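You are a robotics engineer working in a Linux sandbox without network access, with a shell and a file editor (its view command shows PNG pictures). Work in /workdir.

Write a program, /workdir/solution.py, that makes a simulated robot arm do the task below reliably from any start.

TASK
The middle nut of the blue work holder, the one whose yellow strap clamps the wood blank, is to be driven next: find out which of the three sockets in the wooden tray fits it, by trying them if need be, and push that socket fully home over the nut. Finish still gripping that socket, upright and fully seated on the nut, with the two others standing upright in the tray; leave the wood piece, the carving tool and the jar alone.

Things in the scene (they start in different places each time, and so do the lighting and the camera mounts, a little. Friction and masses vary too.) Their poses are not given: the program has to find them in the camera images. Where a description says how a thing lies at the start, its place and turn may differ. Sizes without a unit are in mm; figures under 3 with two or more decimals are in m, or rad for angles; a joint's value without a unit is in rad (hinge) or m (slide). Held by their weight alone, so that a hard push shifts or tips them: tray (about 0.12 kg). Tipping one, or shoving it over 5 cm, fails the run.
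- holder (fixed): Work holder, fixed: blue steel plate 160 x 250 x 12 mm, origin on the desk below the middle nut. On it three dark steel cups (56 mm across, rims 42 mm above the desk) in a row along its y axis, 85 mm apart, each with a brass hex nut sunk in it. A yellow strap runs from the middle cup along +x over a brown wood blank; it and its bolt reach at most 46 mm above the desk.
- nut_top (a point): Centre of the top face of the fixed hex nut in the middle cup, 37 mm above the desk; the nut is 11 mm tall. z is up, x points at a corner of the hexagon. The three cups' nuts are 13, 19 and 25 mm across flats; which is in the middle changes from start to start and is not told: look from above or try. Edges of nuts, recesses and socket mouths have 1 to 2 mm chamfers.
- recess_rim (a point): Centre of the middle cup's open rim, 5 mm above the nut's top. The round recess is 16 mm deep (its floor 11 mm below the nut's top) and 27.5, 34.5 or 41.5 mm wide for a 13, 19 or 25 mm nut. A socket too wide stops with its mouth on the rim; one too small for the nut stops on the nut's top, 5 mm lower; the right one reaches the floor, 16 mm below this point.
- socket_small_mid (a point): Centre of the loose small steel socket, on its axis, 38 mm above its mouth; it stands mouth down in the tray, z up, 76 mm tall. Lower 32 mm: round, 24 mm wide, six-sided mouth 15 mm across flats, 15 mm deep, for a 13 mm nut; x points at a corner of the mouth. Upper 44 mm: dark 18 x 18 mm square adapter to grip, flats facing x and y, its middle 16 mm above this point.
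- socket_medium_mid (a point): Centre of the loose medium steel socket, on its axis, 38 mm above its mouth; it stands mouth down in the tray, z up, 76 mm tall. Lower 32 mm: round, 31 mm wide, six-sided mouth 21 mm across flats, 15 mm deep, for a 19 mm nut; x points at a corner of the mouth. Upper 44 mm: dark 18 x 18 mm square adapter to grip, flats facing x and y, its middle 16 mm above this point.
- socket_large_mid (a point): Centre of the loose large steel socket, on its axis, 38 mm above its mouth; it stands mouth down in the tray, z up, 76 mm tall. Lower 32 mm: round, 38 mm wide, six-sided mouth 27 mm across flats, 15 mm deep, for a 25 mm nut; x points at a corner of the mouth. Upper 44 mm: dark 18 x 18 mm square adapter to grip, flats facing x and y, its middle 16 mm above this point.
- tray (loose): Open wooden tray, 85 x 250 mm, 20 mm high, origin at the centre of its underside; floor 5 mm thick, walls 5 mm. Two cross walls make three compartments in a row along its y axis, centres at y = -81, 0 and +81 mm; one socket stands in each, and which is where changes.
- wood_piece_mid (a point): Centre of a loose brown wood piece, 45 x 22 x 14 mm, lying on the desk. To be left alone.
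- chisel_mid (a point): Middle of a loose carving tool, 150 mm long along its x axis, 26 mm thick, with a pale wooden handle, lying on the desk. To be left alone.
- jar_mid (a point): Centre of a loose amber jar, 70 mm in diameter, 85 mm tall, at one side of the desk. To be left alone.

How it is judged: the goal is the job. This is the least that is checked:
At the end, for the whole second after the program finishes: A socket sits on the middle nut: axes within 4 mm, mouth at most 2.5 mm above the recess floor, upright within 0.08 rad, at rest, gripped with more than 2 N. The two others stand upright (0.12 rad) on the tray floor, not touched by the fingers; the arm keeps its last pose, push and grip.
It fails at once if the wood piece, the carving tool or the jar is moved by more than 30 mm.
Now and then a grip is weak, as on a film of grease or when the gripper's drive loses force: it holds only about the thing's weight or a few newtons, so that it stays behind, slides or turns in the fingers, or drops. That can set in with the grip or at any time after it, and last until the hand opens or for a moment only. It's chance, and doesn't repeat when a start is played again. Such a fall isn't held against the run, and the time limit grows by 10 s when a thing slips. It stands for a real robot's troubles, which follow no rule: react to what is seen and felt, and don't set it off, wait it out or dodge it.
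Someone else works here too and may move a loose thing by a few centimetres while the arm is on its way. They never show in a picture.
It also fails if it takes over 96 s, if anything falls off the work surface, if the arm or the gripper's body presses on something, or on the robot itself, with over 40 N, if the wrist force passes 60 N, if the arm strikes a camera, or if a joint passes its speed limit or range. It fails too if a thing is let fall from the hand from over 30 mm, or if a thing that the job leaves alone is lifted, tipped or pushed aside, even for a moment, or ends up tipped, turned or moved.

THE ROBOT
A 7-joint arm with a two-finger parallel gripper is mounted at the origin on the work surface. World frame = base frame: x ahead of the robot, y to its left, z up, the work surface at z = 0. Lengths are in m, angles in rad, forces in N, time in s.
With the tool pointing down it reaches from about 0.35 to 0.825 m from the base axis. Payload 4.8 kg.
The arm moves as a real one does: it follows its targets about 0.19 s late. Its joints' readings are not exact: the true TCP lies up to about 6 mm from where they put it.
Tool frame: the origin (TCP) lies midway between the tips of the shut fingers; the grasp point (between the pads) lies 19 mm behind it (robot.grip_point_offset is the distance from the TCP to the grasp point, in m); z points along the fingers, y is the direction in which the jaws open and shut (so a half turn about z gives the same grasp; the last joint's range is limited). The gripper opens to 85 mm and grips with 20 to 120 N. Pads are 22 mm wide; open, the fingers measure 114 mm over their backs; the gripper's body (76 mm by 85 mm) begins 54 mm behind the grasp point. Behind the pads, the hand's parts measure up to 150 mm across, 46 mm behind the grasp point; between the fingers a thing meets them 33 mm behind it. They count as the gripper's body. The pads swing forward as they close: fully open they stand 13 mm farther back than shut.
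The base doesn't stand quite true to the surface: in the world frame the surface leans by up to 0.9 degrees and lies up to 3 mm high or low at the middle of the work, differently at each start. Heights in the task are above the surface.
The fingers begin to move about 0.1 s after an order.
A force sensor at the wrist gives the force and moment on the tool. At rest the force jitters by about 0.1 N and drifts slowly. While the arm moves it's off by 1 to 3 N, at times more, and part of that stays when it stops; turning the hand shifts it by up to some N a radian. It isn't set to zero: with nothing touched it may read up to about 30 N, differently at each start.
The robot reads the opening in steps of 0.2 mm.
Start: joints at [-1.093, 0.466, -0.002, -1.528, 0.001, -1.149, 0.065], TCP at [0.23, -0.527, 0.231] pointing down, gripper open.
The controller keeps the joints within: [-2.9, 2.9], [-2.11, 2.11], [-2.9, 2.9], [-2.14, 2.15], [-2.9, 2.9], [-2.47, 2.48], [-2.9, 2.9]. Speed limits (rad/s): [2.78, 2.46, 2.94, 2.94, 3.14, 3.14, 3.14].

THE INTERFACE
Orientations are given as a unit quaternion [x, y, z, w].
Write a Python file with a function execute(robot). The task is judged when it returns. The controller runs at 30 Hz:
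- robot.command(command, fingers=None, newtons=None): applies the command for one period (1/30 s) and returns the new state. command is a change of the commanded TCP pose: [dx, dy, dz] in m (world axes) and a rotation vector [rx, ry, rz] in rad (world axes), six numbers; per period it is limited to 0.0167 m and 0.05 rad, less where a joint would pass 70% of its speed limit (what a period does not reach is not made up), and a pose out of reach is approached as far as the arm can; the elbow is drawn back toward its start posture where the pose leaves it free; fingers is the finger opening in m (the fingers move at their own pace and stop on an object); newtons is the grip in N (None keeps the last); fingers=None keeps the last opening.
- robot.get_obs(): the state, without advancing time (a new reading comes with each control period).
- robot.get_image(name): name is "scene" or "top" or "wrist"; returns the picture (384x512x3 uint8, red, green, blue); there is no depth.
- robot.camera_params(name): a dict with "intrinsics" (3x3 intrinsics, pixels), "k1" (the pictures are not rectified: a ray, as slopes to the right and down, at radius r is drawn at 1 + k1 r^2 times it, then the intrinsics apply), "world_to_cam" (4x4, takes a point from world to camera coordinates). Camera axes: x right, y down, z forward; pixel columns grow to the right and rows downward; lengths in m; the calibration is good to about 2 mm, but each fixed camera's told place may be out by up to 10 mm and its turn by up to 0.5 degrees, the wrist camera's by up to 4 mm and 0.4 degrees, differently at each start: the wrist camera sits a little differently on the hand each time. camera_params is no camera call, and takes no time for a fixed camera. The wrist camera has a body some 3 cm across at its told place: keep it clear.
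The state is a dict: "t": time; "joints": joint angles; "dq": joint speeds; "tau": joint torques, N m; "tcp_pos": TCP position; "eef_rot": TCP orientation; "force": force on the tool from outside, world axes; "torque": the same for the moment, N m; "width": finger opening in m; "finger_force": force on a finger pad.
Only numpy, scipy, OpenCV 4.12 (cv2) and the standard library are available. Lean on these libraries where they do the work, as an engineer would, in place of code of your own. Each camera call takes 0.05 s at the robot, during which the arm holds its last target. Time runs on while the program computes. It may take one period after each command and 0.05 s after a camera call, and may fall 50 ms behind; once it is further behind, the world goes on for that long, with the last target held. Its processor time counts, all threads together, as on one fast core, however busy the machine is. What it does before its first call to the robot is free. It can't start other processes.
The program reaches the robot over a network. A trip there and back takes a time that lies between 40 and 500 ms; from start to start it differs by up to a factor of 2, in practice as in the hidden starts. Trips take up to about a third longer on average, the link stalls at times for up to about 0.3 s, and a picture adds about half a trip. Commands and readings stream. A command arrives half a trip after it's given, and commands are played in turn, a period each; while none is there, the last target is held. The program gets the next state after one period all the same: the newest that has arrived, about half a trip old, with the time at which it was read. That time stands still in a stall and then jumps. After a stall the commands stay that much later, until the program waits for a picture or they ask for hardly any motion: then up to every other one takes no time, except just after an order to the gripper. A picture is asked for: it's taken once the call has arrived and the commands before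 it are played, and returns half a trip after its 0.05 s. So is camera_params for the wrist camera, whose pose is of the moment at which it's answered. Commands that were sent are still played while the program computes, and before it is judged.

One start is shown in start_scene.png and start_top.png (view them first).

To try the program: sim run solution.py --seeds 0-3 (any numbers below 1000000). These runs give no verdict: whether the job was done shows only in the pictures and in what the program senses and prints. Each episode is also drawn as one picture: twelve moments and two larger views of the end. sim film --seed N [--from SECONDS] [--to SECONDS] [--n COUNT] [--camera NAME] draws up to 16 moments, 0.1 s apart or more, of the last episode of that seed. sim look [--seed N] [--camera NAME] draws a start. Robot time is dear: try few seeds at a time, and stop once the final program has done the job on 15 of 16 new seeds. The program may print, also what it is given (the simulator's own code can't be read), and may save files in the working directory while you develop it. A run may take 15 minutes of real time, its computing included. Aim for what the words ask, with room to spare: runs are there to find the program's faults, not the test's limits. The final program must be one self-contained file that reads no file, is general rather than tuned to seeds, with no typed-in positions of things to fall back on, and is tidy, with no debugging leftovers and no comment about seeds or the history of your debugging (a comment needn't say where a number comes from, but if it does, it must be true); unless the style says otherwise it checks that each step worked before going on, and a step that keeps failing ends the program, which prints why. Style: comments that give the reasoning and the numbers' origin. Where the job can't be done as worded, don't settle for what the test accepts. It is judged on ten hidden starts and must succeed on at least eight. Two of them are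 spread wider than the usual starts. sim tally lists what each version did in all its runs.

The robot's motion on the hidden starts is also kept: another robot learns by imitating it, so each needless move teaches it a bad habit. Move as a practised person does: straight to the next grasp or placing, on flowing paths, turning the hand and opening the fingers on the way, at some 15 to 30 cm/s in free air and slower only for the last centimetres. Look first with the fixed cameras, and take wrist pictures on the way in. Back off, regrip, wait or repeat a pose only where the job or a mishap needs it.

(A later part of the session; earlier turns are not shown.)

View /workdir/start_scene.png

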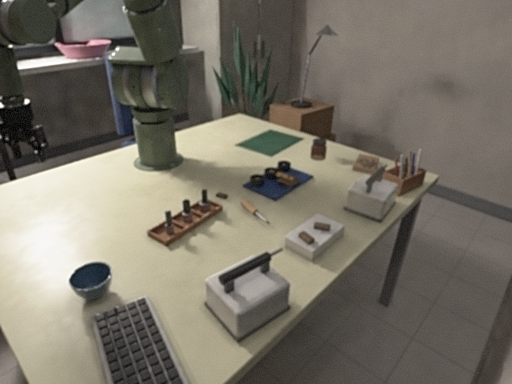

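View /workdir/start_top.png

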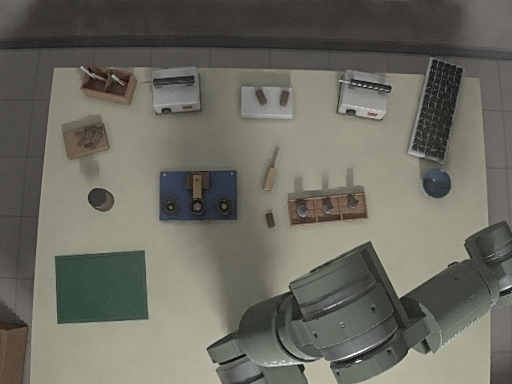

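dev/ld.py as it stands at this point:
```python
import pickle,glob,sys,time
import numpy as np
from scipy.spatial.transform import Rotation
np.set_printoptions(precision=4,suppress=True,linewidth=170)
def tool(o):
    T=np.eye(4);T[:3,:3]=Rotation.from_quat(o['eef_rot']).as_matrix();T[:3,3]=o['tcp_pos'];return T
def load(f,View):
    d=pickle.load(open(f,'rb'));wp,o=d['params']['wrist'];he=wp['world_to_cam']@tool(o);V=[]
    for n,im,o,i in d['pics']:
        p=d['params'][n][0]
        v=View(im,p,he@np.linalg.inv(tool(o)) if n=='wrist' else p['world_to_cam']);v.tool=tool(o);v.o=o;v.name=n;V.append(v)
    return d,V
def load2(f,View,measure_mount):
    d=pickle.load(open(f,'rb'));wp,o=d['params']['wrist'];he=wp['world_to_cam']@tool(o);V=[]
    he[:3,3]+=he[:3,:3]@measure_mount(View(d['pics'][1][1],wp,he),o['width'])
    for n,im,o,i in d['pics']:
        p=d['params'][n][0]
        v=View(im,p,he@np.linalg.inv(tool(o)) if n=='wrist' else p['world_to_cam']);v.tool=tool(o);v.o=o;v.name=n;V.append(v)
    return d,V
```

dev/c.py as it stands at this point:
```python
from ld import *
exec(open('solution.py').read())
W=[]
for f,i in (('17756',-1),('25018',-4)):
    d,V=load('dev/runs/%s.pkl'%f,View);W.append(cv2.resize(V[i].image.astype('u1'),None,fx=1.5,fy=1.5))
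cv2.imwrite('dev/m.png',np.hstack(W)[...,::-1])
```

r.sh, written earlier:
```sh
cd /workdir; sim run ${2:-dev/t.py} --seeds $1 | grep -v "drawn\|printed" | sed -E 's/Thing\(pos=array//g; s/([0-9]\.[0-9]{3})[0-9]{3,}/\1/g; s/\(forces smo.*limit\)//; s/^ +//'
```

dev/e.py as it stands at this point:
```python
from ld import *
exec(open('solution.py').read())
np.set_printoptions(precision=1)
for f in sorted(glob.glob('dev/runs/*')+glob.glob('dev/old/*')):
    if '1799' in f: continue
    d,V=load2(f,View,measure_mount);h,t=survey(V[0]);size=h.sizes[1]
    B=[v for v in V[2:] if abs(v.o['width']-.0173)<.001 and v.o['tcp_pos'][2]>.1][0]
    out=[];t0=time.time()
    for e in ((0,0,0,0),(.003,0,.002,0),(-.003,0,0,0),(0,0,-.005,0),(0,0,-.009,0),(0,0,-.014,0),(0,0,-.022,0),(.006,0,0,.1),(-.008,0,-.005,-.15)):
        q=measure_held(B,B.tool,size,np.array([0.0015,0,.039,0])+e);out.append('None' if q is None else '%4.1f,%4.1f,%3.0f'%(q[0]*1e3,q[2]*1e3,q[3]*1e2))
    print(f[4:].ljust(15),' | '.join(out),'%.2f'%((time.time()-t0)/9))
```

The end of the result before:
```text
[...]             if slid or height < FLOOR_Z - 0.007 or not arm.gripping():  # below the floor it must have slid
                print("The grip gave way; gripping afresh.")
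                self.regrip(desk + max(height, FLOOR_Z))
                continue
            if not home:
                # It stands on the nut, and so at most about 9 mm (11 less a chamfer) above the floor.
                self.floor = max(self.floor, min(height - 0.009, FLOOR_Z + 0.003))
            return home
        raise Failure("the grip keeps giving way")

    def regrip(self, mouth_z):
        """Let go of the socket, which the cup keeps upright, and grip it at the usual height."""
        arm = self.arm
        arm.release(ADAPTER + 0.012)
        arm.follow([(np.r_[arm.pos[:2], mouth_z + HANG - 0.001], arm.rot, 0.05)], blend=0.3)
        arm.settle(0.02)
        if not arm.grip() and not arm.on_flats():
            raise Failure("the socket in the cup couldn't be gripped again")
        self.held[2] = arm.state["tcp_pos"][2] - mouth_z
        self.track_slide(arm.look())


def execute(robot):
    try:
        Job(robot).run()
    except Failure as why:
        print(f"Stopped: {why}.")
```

```bash
cd /workdir; (cat solution.py; cat <<'E'
def execute(robot):
    a=Arm(robot)
    for p in ((.4,-.3,.2),(.33,-.1,.117),(.29,-.09,.117),(.42,-.12,.117)):
        a.follow([(np.array(p),pointing_down(0.),.25)]);a.hold(20)
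        print(p,(1e3*(a.state['tcp_pos']-a.pos)).round(1),(Rotation.from_quat(a.state['eef_rot'])*a.rot.inv()).as_rotvec().round(3),a.state['joints'].round(2))
E
) > dev/p3.py; sh dev/r.sh 8 dev/p3.py
```

```text
seed 8: stopped at 2.41 s: the program stopped with an error, or used up its computing time (2.41 s)
peaks : {'wrist_N': 1.08, 'joint_speed': 0.16}
Traceback (most recent call last):
File "/workdir/dev/p3.py", line 923, in execute
a.follow([(np.array(p),pointing_down(0.),.25)]);a.hold(20)
^^^^^^
AttributeError: 'Arm' object has no attribute 'hold'
1 run
```

```bash
cd /workdir; sed -i 's/a.hold(20)/a.settle(0.002)/' dev/p3.py; sh dev/r.sh 8 dev/p3.py; sed -n 329,635p solution.py
```

```text
seed 8: ran (11.18 s)
peaks : {'wrist_N': 1.24, 'joint_speed': 0.5}
(0.4, -0.3, 0.2) [-1.6  0.2 -0.8] [0.001 0.003 0.002] [-0.68  0.32  0.13 -1.83 -0.05 -1.   -0.52]
(0.33, -0.1, 0.117) [ 0.6 -1.1  1.2] [ 0.    -0.003 -0.002] [ 0.19  0.36 -0.44 -2.14  0.24 -0.69 -0.41]
(0.29, -0.09, 0.117) [ 0.3 -0.5  0.7] [ 0.    -0.002 -0.   ] [ 0.49  0.48 -0.79 -2.14  0.52 -0.72 -0.66]
(0.42, -0.12, 0.117) [ 0.3 -0.3  0.6] [ 0.    -0.001  0.   ] [ 0.21  0.57 -0.54 -1.87  0.39 -0.81 -0.53]
1 run
    green = 0.5 * np.log(view.image[..., 1] + 20) - wood
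    edges = []
    for k in range(4):
        distance, length = TRAY_SIZE[k % 2] / 2, TRAY_SIZE[1 - k % 2]
        # A wall seen from outside is outlined by its foot, otherwise by its top.
        z = 0.0 if eye @ turn(k * np.pi / 2)[:, 0] > distance else TRAY_Z
        edges.append((*side(up(z), k * np.pi / 2, distance, 0.9 * length, 24), green, 1, 0.00005))
    q, shares = fit_edges(view, edges, level_pose, np.r_[rough.pos - up(TRAY_Z), rough.yaw],
                          np.array([0.02, 0.02, 0.02, 0.2]), (22, 12, 5, 2))
    return Thing(q[:3], q[3], quality=float(shares.mean()))


def match_socket(view, centre, yaw, reach):
    """For each size, the best upright socket with its mouth within reach of centre. Redrawn at
    their own heights, the adapter's square top and the round shoulder have the same centre."""
    step = 0.001
    half = (reach + 0.025,) * 2
    top, places = view.plan(centre + up(SOCKET_HEIGHT), yaw, half, step)
    shoulder, _ = view.plan(centre + up(SHOULDER - 0.001), yaw, half, step)
    steel = 1 - ramp(warmth(top), 0.0, 0.09)
    logs = cv2.GaussianBlur(np.log(top + 20), (0, 0), 0.6)
    gx, gy = (cv2.Sobel(logs, -1, *d, scale=1 / 8) for d in ((0, 1), (1, 0)))
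    energy = (gx * gx + gy * gy).sum(-1)
    contrast = energy + 0.008
    straight, diagonal = (gx * gx - gy * gy).sum(-1) / contrast, 2 * (gx * gy).sum(-1) / contrast
    plain = steel - energy / contrast
    angles = np.arange(-45, 45, 7.5) * np.pi / 180
    squares = []
    for angle in angles:
        x, y = kernel_axes(ADAPTER * 0.85, step, angle)
        outside = np.maximum(abs(x), abs(y)) - ADAPTER / 2
        # Edges count if they run along the square's sides; its inside is plain grey.
        outline = band(outside, -step, step, step) * np.sign(abs(x) - abs(y)).astype(np.float32)
        aligned = straight * float(np.cos(2 * angle)) + diagonal * float(np.sin(2 * angle))
        squares.append(1.5 * cv2.filter2D(aligned, -1, outline)
                       + 0.7 * cv2.filter2D(plain, -1, band(outside, -1, -2 * step, step)))
    square = np.max(squares, axis=0)
    steel = 1 - ramp(warmth(shoulder), 0.02, 0.11)
    radius = np.hypot(*kernel_axes(0.024, step))
    inner = np.s_[25:-25, 25:-25]
    found = []
    for size, r in enumerate(SOCKET_RADIUS):
        ring = band(radius, r - 0.004, r - 0.001, step) - band(radius, r, r + 0.003, step)
        score = (square + cv2.filter2D(steel, -1, ring))[inner]
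        cell = peak(score)
        angle = angles[np.argmax([s[inner][cell] for s in squares])]
        found.append(Thing(places[inner][cell] - up(SOCKET_HEIGHT), yaw + angle, (size,), float(score[cell])))
    return found


def refine_socket(view, socket):
    colour = np.dstack([np.log(view.image[..., 1] + 20), 6 * warmth(view.image)])
    edges = [(*polygon(up(SOCKET_HEIGHT - 0.0003), 4, ADAPTER, 0.0, 10), colour, 0, 0.0003)]
    q, _ = fit_edges(view, edges, level_pose, np.r_[socket.pos, socket.yaw],
                     np.array([0.002, 0.002, 0.0002, 0.15]), (3, 2))
    return Thing(q[:3], q[3], socket.sizes, socket.quality)


def grain(view, top, yaw):
    """Evidence that the brush marks on an adapter's top run along yaw (positive) or across it.

    The square adapter looks the same after a quarter turn, which turns the hidden hexagon by 30
    degrees, but the marks run along the socket's x axis, toward a corner of the mouth."""
    def streaks(angle):
        plan, _ = view.plan(top, yaw + angle, (0.0057, 0.0057), 0.0003)
        profile = plan.mean((0, 2))
        return np.var(profile - savgol_filter(profile, 17, 2)) + 1e-4

    along, across = (max(streaks(a + e) for e in np.linspace(-0.06, 0.06, 5)) for a in (0, np.pi / 2))
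    return np.log(along / across)


def measure_sockets(view, tray):
    """The three sockets in the tray, by size. Each size occurs once, which settles close calls."""
    found = [match_socket(view, tray.at(y=k * TRAY_PITCH, z=TRAY_FLOOR), tray.yaw, 0.026) for k in (-1, 0, 1)]
    order = max(itertools.permutations(range(3)),
                key=lambda o: sum(found[k][size].quality for k, size in enumerate(o)))
    return [found[order.index(size)][size] for size in range(3)]


def survey(view):
    """The holder and the tray from the top camera, anywhere within the arm's reach ahead.
    The holder's sizes stay empty if the picture leaves them in doubt."""
    middle, half, yaws = np.array([0.55, 0.0, 0.0]), (0.30, 0.60), np.arange(-0.9, 0.91, 0.15)
    found = []
    for name, colour, size, z in (("holder", blueness, PLATE_SIZE, PLATE_Z), ("tray", brownness, TRAY_SIZE, TRAY_Z)):
        rough = find_rectangle(view, colour, size, middle + up(z), 0.0, half, yaws, 0.01)
        fine = find_rectangle(view, colour, size, rough.pos, rough.yaw, (0.11, 0.16),
                              np.arange(-0.12, 0.13, 0.03), 0.004)
        if fine.quality < 0.25:
            raise Failure(f"the top camera doesn't show the {name}")
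        found.append(Thing(fine.pos - up(z), fine.yaw, quality=fine.quality))
    plate, tray = found
    tray.sizes = guess_socket_order(view, tray)
    holder = Thing(plate.at(x=-PLATE_AHEAD), plate.yaw)
    cups = match_cups(view, holder, 0.015, 0.001, 0.002)
    return cups if cups and cups.quality > 0.3 else holder, tray


# ---------------------------------------------------------------- the socket in the hand

FLIP = np.diag([1.0, -1.0, -1.0])  # from a socket's axes (z up) to the tool's (z down)
TOP_FLAT = ADAPTER / 2 - 0.001  # pictures show a 1 mm bevel round the adapter's top


def held_pose(tool, held):
    """The world (rotation, mouth) of a socket held at (x, y, hang, swing): its mouth in the
    tool frame, and its turn about the jaw axis, the only one that flat pads leave open."""
    rotation = tool[:3, :3] @ Rotation.from_rotvec([0, held[3], 0]).as_matrix() @ FLIP
    return rotation, tool[:3, 3] + tool[:3, :3] @ held[:3]


def search_held(view, tool, size, expected):
    """The held pose, slid and swung in any way, that best explains four edges on the socket's
    centre line: the front of the mouth, the adapter's foot, and the two edges of its top."""
    light = cv2.GaussianBlur(np.log(view.image.mean(-1) + 20), (0, 0), 0.8)
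    slope = np.tanh(cv2.blur(cv2.Sobel(light, -1, 0, 1, scale=1 / 8), (9, 1)) / 0.12)
    shift, hang, swing = np.meshgrid(np.arange(-0.004, 0.0041, 0.0004), np.arange(SHOULDER, 0.070, 0.0007),
                                     np.arange(-0.24, 0.241, 0.015), indexing="ij")
    x = expected[0] + shift + (swing - expected[3]) * (hang + 0.015)  # it swings about the pads' middle
    # Each edge scores up to 1; the prior only decides between poses that fit about equally well.
    score = (-0.03 * (shift / 0.002) ** 2 - 0.3 * np.tanh(abs(swing) / 0.1)
             - 0.1 * np.tanh(abs(hang - expected[2]) / 0.005))
    # Down the picture it gets darker at the first two edges and brighter at the last two.
    for ahead, height, sign in ((SOCKET_RADIUS[size], 0.001, -1), (ADAPTER / 2, SHOULDER, -1),
                                (TOP_FLAT, SOCKET_HEIGHT, 1), (-TOP_FLAT, SOCKET_HEIGHT, 1)):
        points = np.stack([x + ahead * np.cos(swing) - height * np.sin(swing), np.full_like(x, expected[1]),
                           hang - ahead * np.sin(swing) - height * np.cos(swing)], axis=-1)
        pixels = view.project(points.reshape(len(x), -1, 3) @ tool[:3, :3].T + tool[:3, 3])
        score = score + (sign * sample(slope, pixels)).clip(0).reshape(x.shape)
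    best = peak(score)
    return np.array([x[best], expected[1], hang[best], swing[best]])


def measure_held(view, tool, size, expected):
    """How the socket is held, with its mouth seen against the desk; None if the mouth isn't found."""
    rough = search_held(view, tool, size, expected)
    if abs(rough[2] - expected[2]) < 0.004 and abs(rough[3]) < 0.04:
        prior = np.r_[rough[:2], expected[2], 0.0]  # it hasn't moved, so the depth it was gripped at counts too
        spread = np.array([0.003, 0.002, 0.0012, 0.012])
    else:
        prior, spread = rough, np.array([0.003, 0.002, 0.003, 0.02])
    points, normals = circle(up(0.001), SOCKET_RADIUS[size] - 0.0001, 60)
    front = normals[:, 0] > 0.3
    colour, top = np.log(view.image + 20), up(SOCKET_HEIGHT)
    edges = [(points[front], normals[front], colour[..., 1], 1, 0.0002),
             (*side(top, np.pi, TOP_FLAT, 0.009, 10), colour, 0, 0.00015),
             (*side(top, 0.0, TOP_FLAT, 0.009, 6), colour, 0, 0.0003)]
    held, shares = fit_edges(view, edges, lambda q: held_pose(tool, q), prior, spread, (3, 2), start=rough)
    return held if shares[0] > 0.6 else None


def top_pattern(view, tool, held):
    """The edges met along a strip across the adapter's top, scaled to length one. The top
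    stays in sight when the mouth is hidden in the cup."""
    x, y = np.meshgrid(np.arange(-0.012, 0.012, 0.0003), np.linspace(-0.003, 0.003, 7), indexing="ij")
    rotation, mouth = held_pose(tool, held)
    strip = np.dstack([x, y, np.full_like(x, SOCKET_HEIGHT)]) @ rotation.T + mouth
    profile = np.log(sample(view.image, view.project(strip)).mean(1) + 20)
    pattern = np.linalg.norm(profile[3:] - profile[:-3], axis=1)
    pattern -= pattern.mean()
    return pattern / (np.linalg.norm(pattern) + 1e-9)


def measure_slide(view, tool, held, pattern):
    """How far the socket has slid out of the fingers (negative: in) from held, found by looking
    for its top's pattern. It can slide in up to its shoulder, and out nearly to its end."""
    slides = np.arange(min(SHOULDER - 0.003 - held[2], 0), max(SOCKET_HEIGHT - 0.006 - held[2], 0.001), 0.0005)
    matches = np.array([pattern @ top_pattern(view, tool, held + (0, 0, slide, 0)) for slide in slides])
    # One of the top's two edges also matches the other, some 25 mm on: favour the nearer match.
    return slides[np.argmax(matches - 8 * abs(slides))]


def measure_mount(view, width):
    """How far the open fingertips appear from where they are: the error in the wrist camera's
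    told place. view is in the tool frame. The pads are 22 mm wide and stand 13 mm back."""
    light = np.log(view.image[..., 1] + 60)
    edges = []
    for s in (-1, 1):
        tip = np.array([0, s * width / 2, -0.013])
        edges += [(*side(tip, -s * np.pi / 2, 0, 0.016, 10), light, 1, 1e-5),
                  (*side(tip + (0, s * 0.003, 0), 0, 0.011, 0.003, 5), light, 1, 1e-5)]
    shift, shares = fit_edges(view, edges, lambda q: (np.eye(3), q), np.zeros(3), np.full(3, 0.004), (14, 14, 4, 2))
    return shift if shares.mean() > 0.6 else np.zeros(3)


# ---------------------------------------------------------------- the arm

DT = 1 / 30
CRUISE, TURN_RATE = 0.27, 1.0  # m/s and rad/s; the controller allows 0.5 and 1.5
GRIP = 60.0  # N
OPENING = 0.042  # clears the widest shoulder, and the adapter by 12 mm a side
HANG = 0.039  # mouth below the TCP: pads on most of the adapter, tips 7 mm clear of the shoulder
# The floor's depth is measured to about 2 mm, and the nut's chamfered corners catch a socket
# 6 mm or more above it: a hard stop no higher than this is the floor.
HOME_GAP = 0.0025


class Dropped(Exception):
    """The socket has left the fingers, with the TCP at pos."""

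    def __init__(self, pos):
        super().__init__()
        self.pos = np.array(pos)


def pointing_down(yaw):
    return Rotation.from_matrix(turn(yaw) @ FLIP)


class Arm:
    """Keeps the commanded pose (commands are only changes of it) and the newest state."""

    def __init__(self, robot):
        self.robot = robot
        self.camera = robot.camera_params("wrist")
        self.state = robot.get_obs()
        self.pos, self.rot = np.array(self.state["tcp_pos"]), Rotation.from_quat(self.state["eef_rot"])
        self.carrying = False
        # With the mount known, later pictures need no second trip to ask for the camera's pose.
        self.tool_to_cam = self.camera["world_to_cam"] @ self.tool
        view = View(robot.get_image("wrist"), self.camera, self.tool_to_cam)
        self.tool_to_cam[:3, 3] += self.tool_to_cam[:3, :3] @ measure_mount(view, self.state["width"])

    @property
    def tool(self):
        pose = np.eye(4)
        pose[:3, :3] = Rotation.from_quat(self.state["eef_rot"]).as_matrix()
        pose[:3, 3] = self.state["tcp_pos"]
        return pose

    def step(self, pos, rot, fingers=None, newtons=None):
        change = np.r_[pos - self.pos, (rot * self.rot.inv()).as_rotvec()]
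        self.state = self.robot.command(change, fingers, newtons)
        self.pos, self.rot = np.array(pos), rot
        if self.carrying and self.state["width"] < 0.7 * ADAPTER:
            self.carrying = False
            dropped = Dropped(self.state["tcp_pos"])
            for share in np.linspace(1, 0, 10)[1:]:  # brake smoothly
                self.step(self.pos + share * change[:3], Rotation.from_rotvec(share * change[3:]) * self.rot)
            raise dropped

    def follow(self, waypoints, fingers=None, blend=0.6):
        """Go through (position, rotation, speed) waypoints. Averaging the straight legs over
        blend seconds rounds the corners and eases the start and the stop."""
        start = self.rot
        poses, times = [np.r_[self.pos, 0, 0, 0]], [0.0]
        for pos, rot, speed in waypoints:
            pose = np.r_[pos, (rot * start.inv()).as_rotvec()]
            leg = pose - poses[-1]
            times.append(times[-1] + max(np.linalg.norm(leg[:3]) / speed, np.linalg.norm(leg[3:]) / TURN_RATE, DT))
            poses.append(pose)
        window = np.hanning(round(blend / DT) + 2)[1:-1]
        clock = np.arange(2 - len(window), np.ceil(times[-1] / DT) + len(window)) * DT
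        path = [np.convolve(np.interp(clock, times, axis), window / window.sum(), "valid")
                for axis in np.transpose(poses)]
        for pose in np.transpose(path):
            self.step(pose[:3], Rotation.from_rotvec(pose[3:]) * start, fingers)

    def settle(self, speed):
        """Wait until the TCP is slower than speed: it follows late and then sways a little."""
        trail = [self.state]
        for _ in range(30):
            self.step(self.pos, self.rot)
            trail.append(self.state)
            old, new = trail[-4:][0], trail[-1]
            elapsed = new["t"] - old["t"]  # zero while the link stalls
            if elapsed > 2.5 * DT and np.linalg.norm(new["tcp_pos"] - old["tcp_pos"]) < speed * elapsed:
                break

    def look(self, speed=0.012):
        """A wrist picture. One taken while the arm still moves can be 4 mm out."""
        self.settle(speed)
        image = self.robot.get_image("wrist")
        self.state = self.robot.get_obs()
        return View(image, self.camera, self.tool_to_cam @ np.linalg.inv(self.tool))

    def grip(self):
        """Close the fingers and tell whether they bear firmly on an adapter's flats. The pads
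        swing forward as they close; the hand rises 3 mm to keep them from ramming the socket down."""
        for period in range(45):
            self.step(self.pos + up(0.0003 if period < 10 else 0), self.rot, 0.0, GRIP)
            if period >= 10 and self.gripping():
                break
        self.carrying = self.gripping()
        return self.carrying

    def on_flats(self):
        return abs(self.state["width"] - ADAPTER) < 0.0025

    def gripping(self):
        return self.on_flats() and self.state["finger_force"] > GRIP / 2

    def release(self, opening=OPENING):
        self.carrying = False
        for _ in range(45):
            self.step(self.pos, self.rot, opening)
            if self.state["width"] > opening - 0.004:
                break

    def press(self, hang, clear_z, floor_z, bias):
        """Lower the socket until it is stopped, giving way sideways to the chamfers, and tell
        whether the stop is the floor. Nothing is in its way above clear_z; bias is the idle force.

        The arm gives only about 1 mm in 20 N and is felt some 0.5 s late, so the command may run
        at most 3 mm ahead of where the arm is known to be (2 mm at a steady 4 mm/s)."""
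        origin, heights, blocked, rubbed = self.pos[:2], [self.state["tcp_pos"][2]], 0, 0.0
```

```bash
cd /workdir; sh dev/r.sh 2000-2007 solution.py
```

```text
seed 2000: ran (21.78 s, 0.8 s of it while the program computed)
peaks : {'wrist_N': 25.48, 'joint_speed': 0.28}
The small socket is seated on the middle nut, its mouth +0.3 mm from where the floor was seen.
seed 2001: ran (24.92 s, 0.7 s of it while the program computed)
peaks : {'wrist_N': 35.55, 'joint_speed': 0.41}
The large socket is seated on the middle nut, its mouth -3.2 mm from where the floor was seen.
seed 2002: ran (20.12 s, 0.67 s of it while the program computed)
peaks : {'wrist_N': 30.28, 'joint_speed': 0.32}
The small socket is seated on the middle nut, its mouth -1.8 mm from where the floor was seen.
seed 2003: ran (23.32 s, 0.62 s of it while the program computed)
peaks : {'wrist_N': 34.74, 'joint_speed': 0.47}
The small socket is seated on the middle nut, its mouth -0.3 mm from where the floor was seen.
seed 2004: ran (21.89 s, 0.54 s of it while the program computed)
peaks : {'wrist_N': 46.27, 'joint_speed': 0.24}
The small socket is seated on the middle nut, its mouth -1.5 mm from where the floor was seen.
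seed 2005: ran (22.44 s, 0.63 s of it while the program computed)
peaks : {'wrist_N': 36.0, 'joint_speed': 0.29}
The small socket is seated on the middle nut, its mouth -4.6 mm from where the floor was seen.
seed 2006: ran (20.23 s, 0.55 s of it while the program computed)
peaks : {'wrist_N': 35.06, 'joint_speed': 0.19}
The small socket is seated on the middle nut, its mouth +0.1 mm from where the floor was seen.
seed 2007: ran (20.19 s, 0.71 s of it while the program computed)
peaks : {'wrist_N': 44.47, 'joint_speed': 0.39}
The large socket is seated on the middle nut, its mouth +0.3 mm from where the floor was seen.
8 run
```

```bash
cd /workdir; sh dev/r.sh 2008-2015 solution.py; python3 - <<'E'
import cv2,glob,os,numpy as np
for k in (0,8):
    T=[]
    for s in range(2000+k,2008+k):
        im=cv2.imread(max(glob.glob(f'pics/film_*_{s}.png'),key=os.path.getmtime))
        w=im[675+150:675+420,150:480];t=cv2.resize(im[675+80:675+330,680:1180],(540,270))
        T.append(np.hstack([w,t]))
    cv2.imwrite(f'dev/end{k}.png',(255*(np.vstack([np.hstack(T[i:i+2]) for i in range(0,8,2)])/255)**.75).astype('u1'))
E
```

View /workdir/dev/end0.png

View /workdir/dev/end8.png

```text
seed 2008: ran (22.22 s, 0.57 s of it while the program computed)
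peaks : {'wrist_N': 34.67, 'joint_speed': 0.2}
The small socket is seated on the middle nut, its mouth -1.4 mm from where the floor was seen.
seed 2009: ran (20.43 s, 0.47 s of it while the program computed)
peaks : {'wrist_N': 24.41, 'joint_speed': 0.29}
The small socket is seated on the middle nut, its mouth -1.4 mm from where the floor was seen.
seed 2010: ran (21.71 s, 0.48 s of it while the program computed)
peaks : {'wrist_N': 32.48, 'joint_speed': 0.24}
The medium socket is seated on the middle nut, its mouth -0.1 mm from where the floor was seen.
seed 2011: ran (21.77 s, 0.45 s of it while the program computed)
peaks : {'wrist_N': 32.5, 'joint_speed': 0.3}
The large socket is seated on the middle nut, its mouth -0.9 mm from where the floor was seen.
seed 2012: ran (20.09 s, 0.46 s of it while the program computed)
peaks : {'wrist_N': 33.08, 'joint_speed': 0.23}
The large socket is seated on the middle nut, its mouth +0.2 mm from where the floor was seen.
seed 2013: ran (33.12 s, 0.69 s of it while the program computed)
peaks : {'wrist_N': 27.04, 'joint_speed': 0.3}
The socket has slid -6 mm in the fingers.
The grip gave way; gripping afresh.
The socket has slid 3 mm in the fingers.
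The medium socket is seated on the middle nut, its mouth -2.9 mm from where the floor was seen.
seed 2014: ran (23.85 s, 0.48 s of it while the program computed)
peaks : {'wrist_N': 30.11, 'joint_speed': 0.19}
The medium socket is seated on the middle nut, its mouth +0.5 mm from where the floor was seen.
seed 2015: ran (20.23 s, 0.57 s of it while the program computed)
peaks : {'wrist_N': 29.05, 'joint_speed': 0.27}
The medium socket is seated on the middle nut, its mouth -5.3 mm from where the floor was seen.
8 run
```

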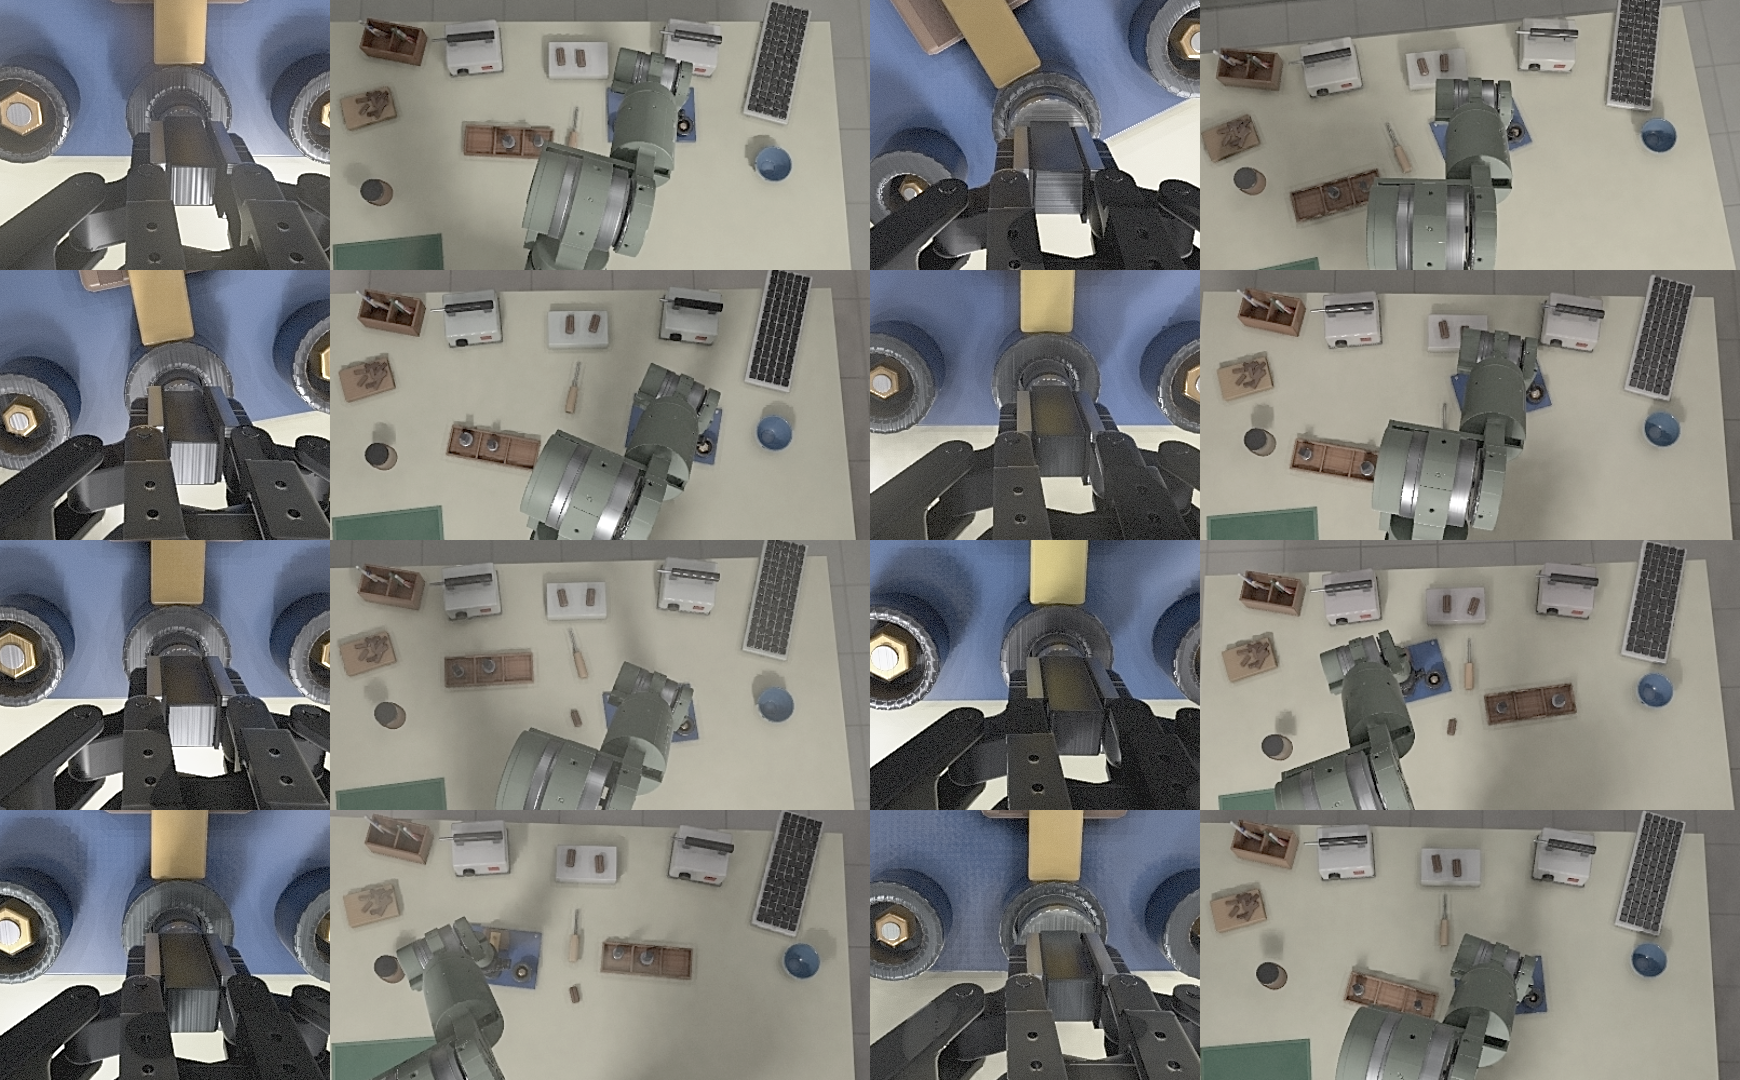

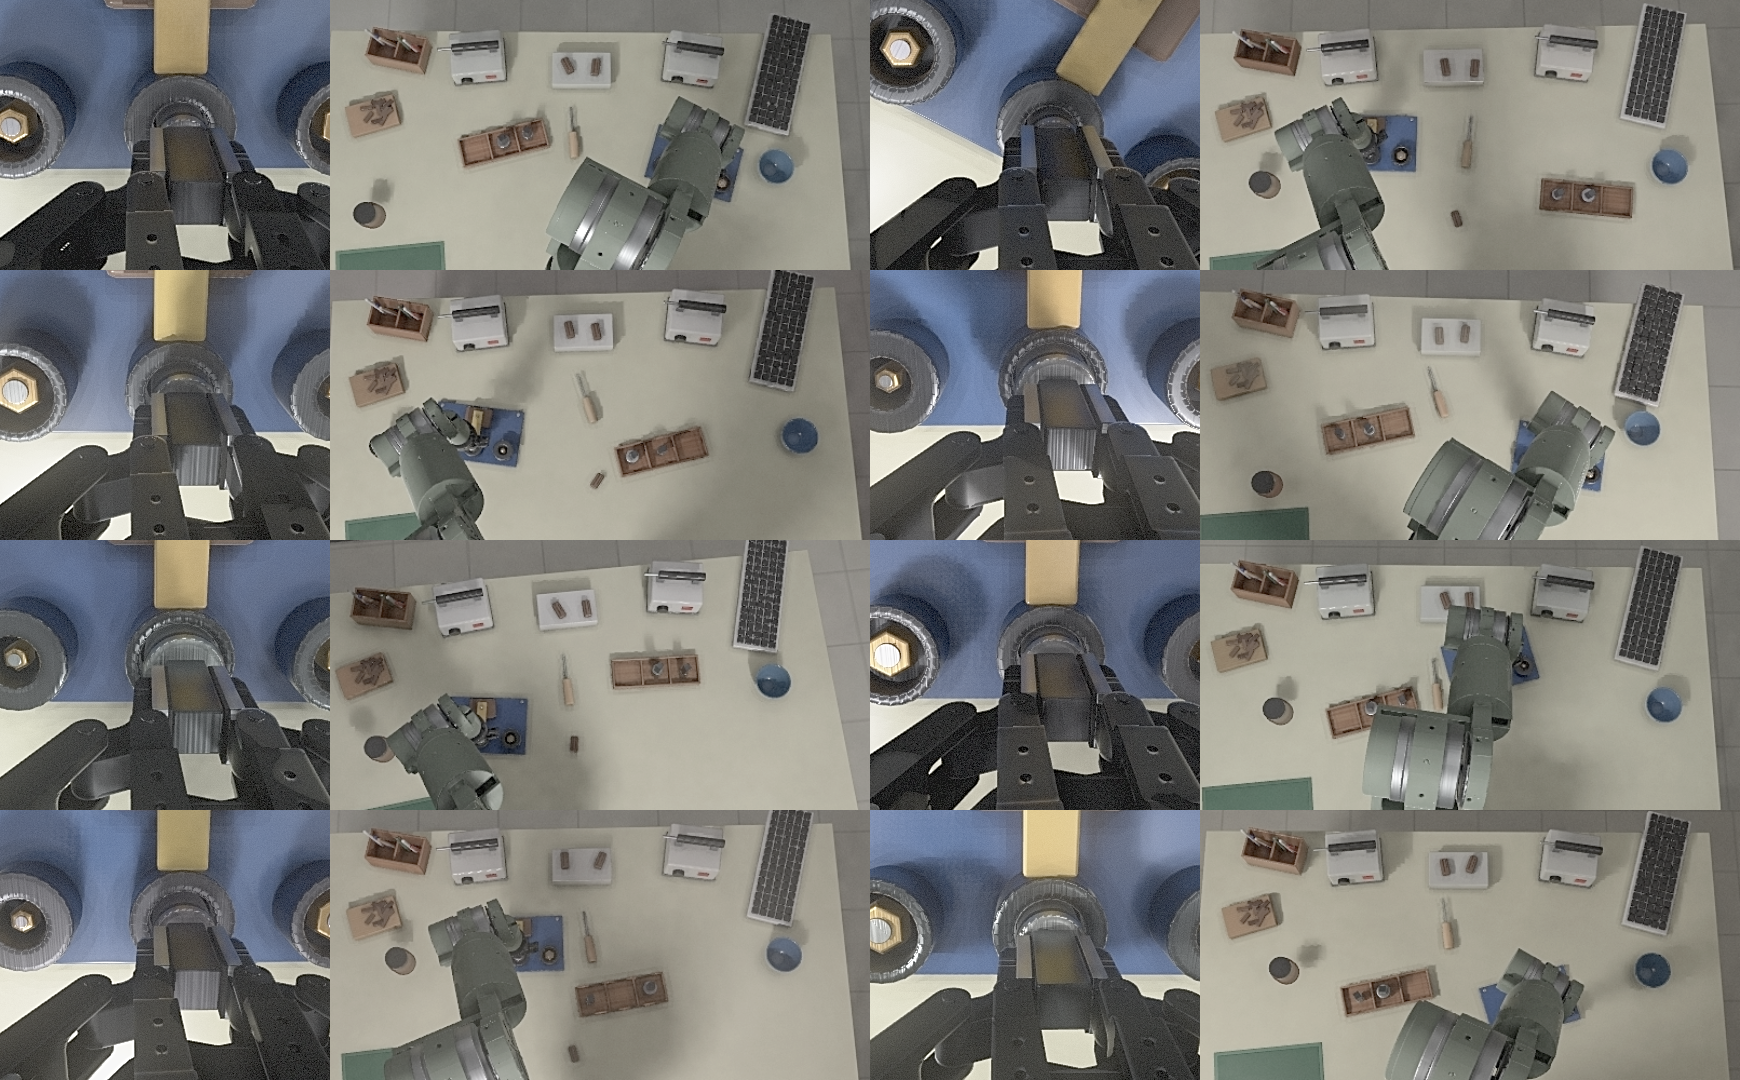

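```bash
cd /workdir; mv dev/runs/* dev/old/; sh dev/r.sh 2005,2015,2001; cat > dev/c.py <<'E'
from ld import *
exec(open('solution.py').read())
out=[]
for f in sorted(glob.glob('dev/runs/*')):
    d,V=load2(f,View,measure_mount);h,t=survey(V[0]);size=h.sizes[1];B=V[3]
    e=np.array([0.002,0,.039,0]);q=measure_held(B,B.tool,size,e);print(f,search_held(B,B.tool,size,e),q)
    r,m=held_pose(B.tool,q)
    im=cv2.resize((255*(B.image/255)**.6).astype('u1'),None,fx=6,fy=6,interpolation=cv2.INTER_CUBIC)
    P=np.vstack([circle(up(.001),SOCKET_RADIUS[size])[0],polygon(up(.076),4,.016,0,5)[0],polygon(up(.032),4,.018,0,5)[0]])
    for u in B.project(P@r.T+m): cv2.circle(im,tuple(((u+.5)*6-.5).round().astype(int)),2,(255,0,0),-1)
    out.append(im[180*6:340*6,245*6:345*6])
cv2.imwrite('dev/m.png',np.hstack(out)[...,::-1])
E
python3 dev/c.py
```

View /workdir/dev/m.png

```text
seed 2005: ran (22.47 s, 0.57 s of it while the program computed)
peaks : {'wrist_N': 38.74, 'joint_speed': 0.29}
[4.0] measure_tray ([ 0.5251, -0.1984, -0.013 ]), yaw=0.117, sizes=(), quality=0.895)
[4.0] refine_socket ([ 0.5175, -0.2005, -0.008 ]), yaw=0.779, sizes=(0,), quality=1.495)
[4.0] grain -0.342
[7.2] pick [0.0005 0.     0.0398 0.    ] rel yaw 0.66
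[10.1] fit_holder ([ 0.5786,  0.1538, -0.0016]), yaw=0.243, sizes=(1, 0, 2), quality=0.826)
[10.1] measure_held [0.002  0.0005 0.0379 0.0351]
[10.1] grain 1.592
[12.4] fit_holder ([ 0.5785,  0.1531, -0.0016]), yaw=0.244, sizes=(1, 0, 2), quality=0.912)
[12.4] measure_slide 7.078e-05
[20.5] press gap -5.4 [-9.7 -5.1 15.7] True
[20.6] measure_slide 7.078e-05
The small socket is seated on the middle nut, its mouth -5.5 mm from where the floor was seen.
/workdir/dev/runs/27657.pkl
seed 2015: ran (20.32 s, 0.62 s of it while the program computed)
peaks : {'wrist_N': 47.25, 'joint_speed': 0.27}
[4.7] measure_tray ([ 0.4589,  0.2028, -0.0121]), yaw=0.214, sizes=(), quality=0.864)
[4.7] refine_socket ([ 0.4765,  0.1307, -0.0071]), yaw=0.445, sizes=(1,), quality=1.650)
[4.7] grain 2.233
[7.2] pick [0.0028 0.     0.0392 0.    ] rel yaw 0.23
[10.0] fit_holder ([ 0.3955, -0.2044,  0.0003]), yaw=0.277, sizes=(0, 1, 2), quality=0.805)
[10.0] measure_held [0.0036 0.0005 0.0376 0.0137]
[10.0] grain -0.168
[11.8] fit_holder ([ 0.3937, -0.2035, -0.0002]), yaw=0.276, sizes=(0, 1, 2), quality=0.840)
[11.8] measure_slide 0.000
[18.6] press gap -4.9 [-2.5  0.9 27.4] True
[18.7] measure_slide -0.000
The medium socket is seated on the middle nut, its mouth -5.0 mm from where the floor was seen.
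/workdir/dev/runs/65258.pkl
seed 2001: ran (24.54 s, 0.56 s of it while the program computed)
peaks : {'wrist_N': 36.76, 'joint_speed': 0.41}
[6.1] measure_tray ([ 0.4817,  0.3138, -0.0096]), yaw=0.168, sizes=(), quality=0.822)
[6.1] refine_socket ([ 0.473 ,  0.4041, -0.0046]), yaw=0.811, sizes=(2,), quality=1.771)
[6.1] grain -1.635
[9.3] pick [0.0032 0.     0.0388 0.    ] rel yaw 0.64
[12.8] fit_holder ([ 0.582 , -0.1103, -0.0026]), yaw=0.277, sizes=(1, 2, 0), quality=0.833)
[12.8] measure_held [ 0.0016  0.      0.0396 -0.0179]
[12.8] grain -5.327
[15.8] fit_holder ([ 0.5826, -0.1095, -0.0014]), yaw=0.272, sizes=(1, 2, 0), quality=0.839)
[15.8] measure_slide -0.000
[22.6] press gap -2.2 [-5.5  3.7 21.9] True
[22.8] measure_slide -0.000
The large socket is seated on the middle nut, its mouth -2.3 mm from where the floor was seen.
/workdir/dev/runs/30064.pkl
3 run
dev/runs/27657.pkl [0.0023 0.     0.0362 0.03  ] [0.0021 0.0005 0.0374 0.0325]
dev/runs/30064.pkl [ 0.0003  0.      0.0418 -0.015 ] [ 0.0015  0.      0.0398 -0.0167]
dev/runs/65258.pkl [0.0036 0.     0.039  0.03  ] [0.0035 0.0006 0.038  0.0173]
```

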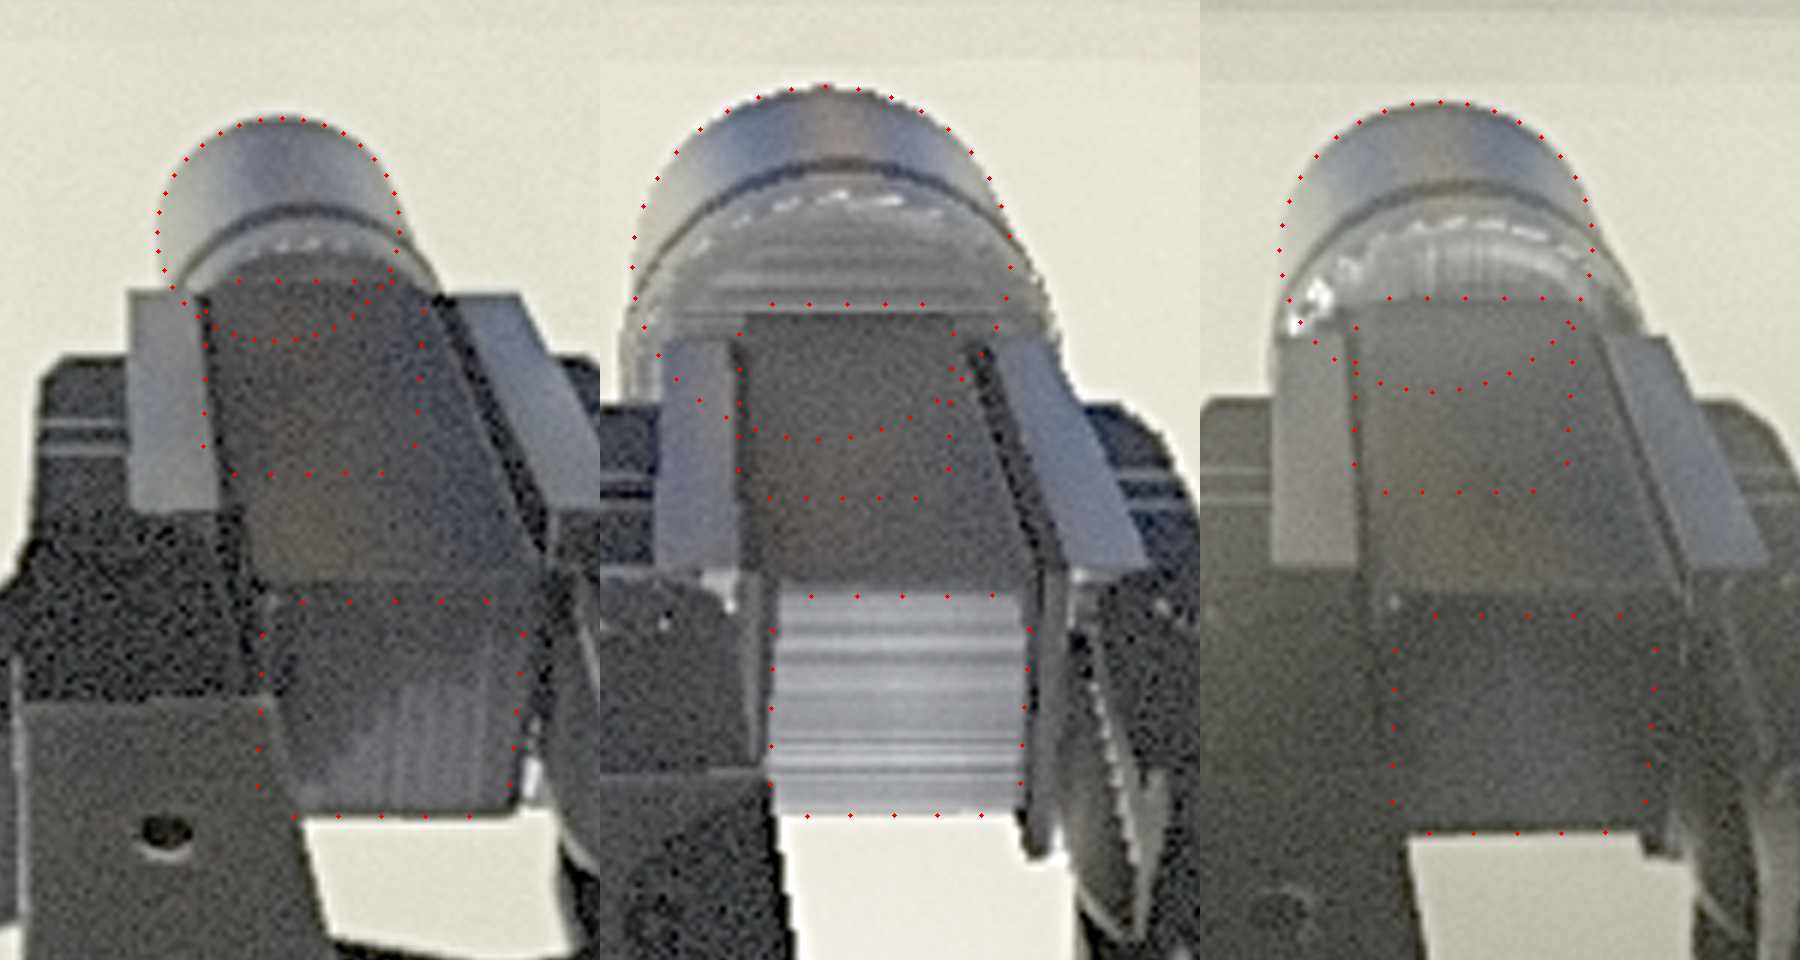

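```bash
cd /workdir; cat > dev/c.py <<'E'
from ld import *
exec(open('solution.py').read())
out=[]
for f in sorted(glob.glob('dev/runs/*')):
    d,V=load2(f,View,measure_mount);h,t=survey(V[0]);v=V[2];T=measure_tray(v,t);print(T,turn(-T.yaw)@(v.eye-T.pos))
    st=.00017;im=v.plan(T.at(z=.02),T.yaw,(.05,.135),st)[0][::-1,::-1].astype('u1').copy();cy,cx=np.array(im.shape[:2])//2
    for x in(.0425,-.0425,.0375,-.0375): im[int(cy+x/st),::6]=(255,0,0)
    for y in(.125,.12,.043,.038):
        for s in(1,-1): im[::6,int(cx+s*y/st)]=(255,0,0)
    out.append(im)
cv2.imwrite('dev/m.png',np.vstack(out)[...,::-1])
E
python3 dev/c.py
```

View /workdir/dev/m.png

```text
Thing(pos=array([ 0.5251, -0.1984, -0.013 ]), yaw=np.float64(0.11764248402586142), sizes=(), quality=0.8958333333333334) [0.0523 0.0225 0.2806]
Thing(pos=array([ 0.4817,  0.3138, -0.0096]), yaw=np.float64(0.1686381527180803), sizes=(), quality=0.8229166666666667) [0.0608 0.0625 0.2761]
Thing(pos=array([ 0.4589,  0.2028, -0.0121]), yaw=np.float64(0.21494356662509184), sizes=(), quality=0.8645833333333333) [ 0.0695 -0.0372  0.2783]
```

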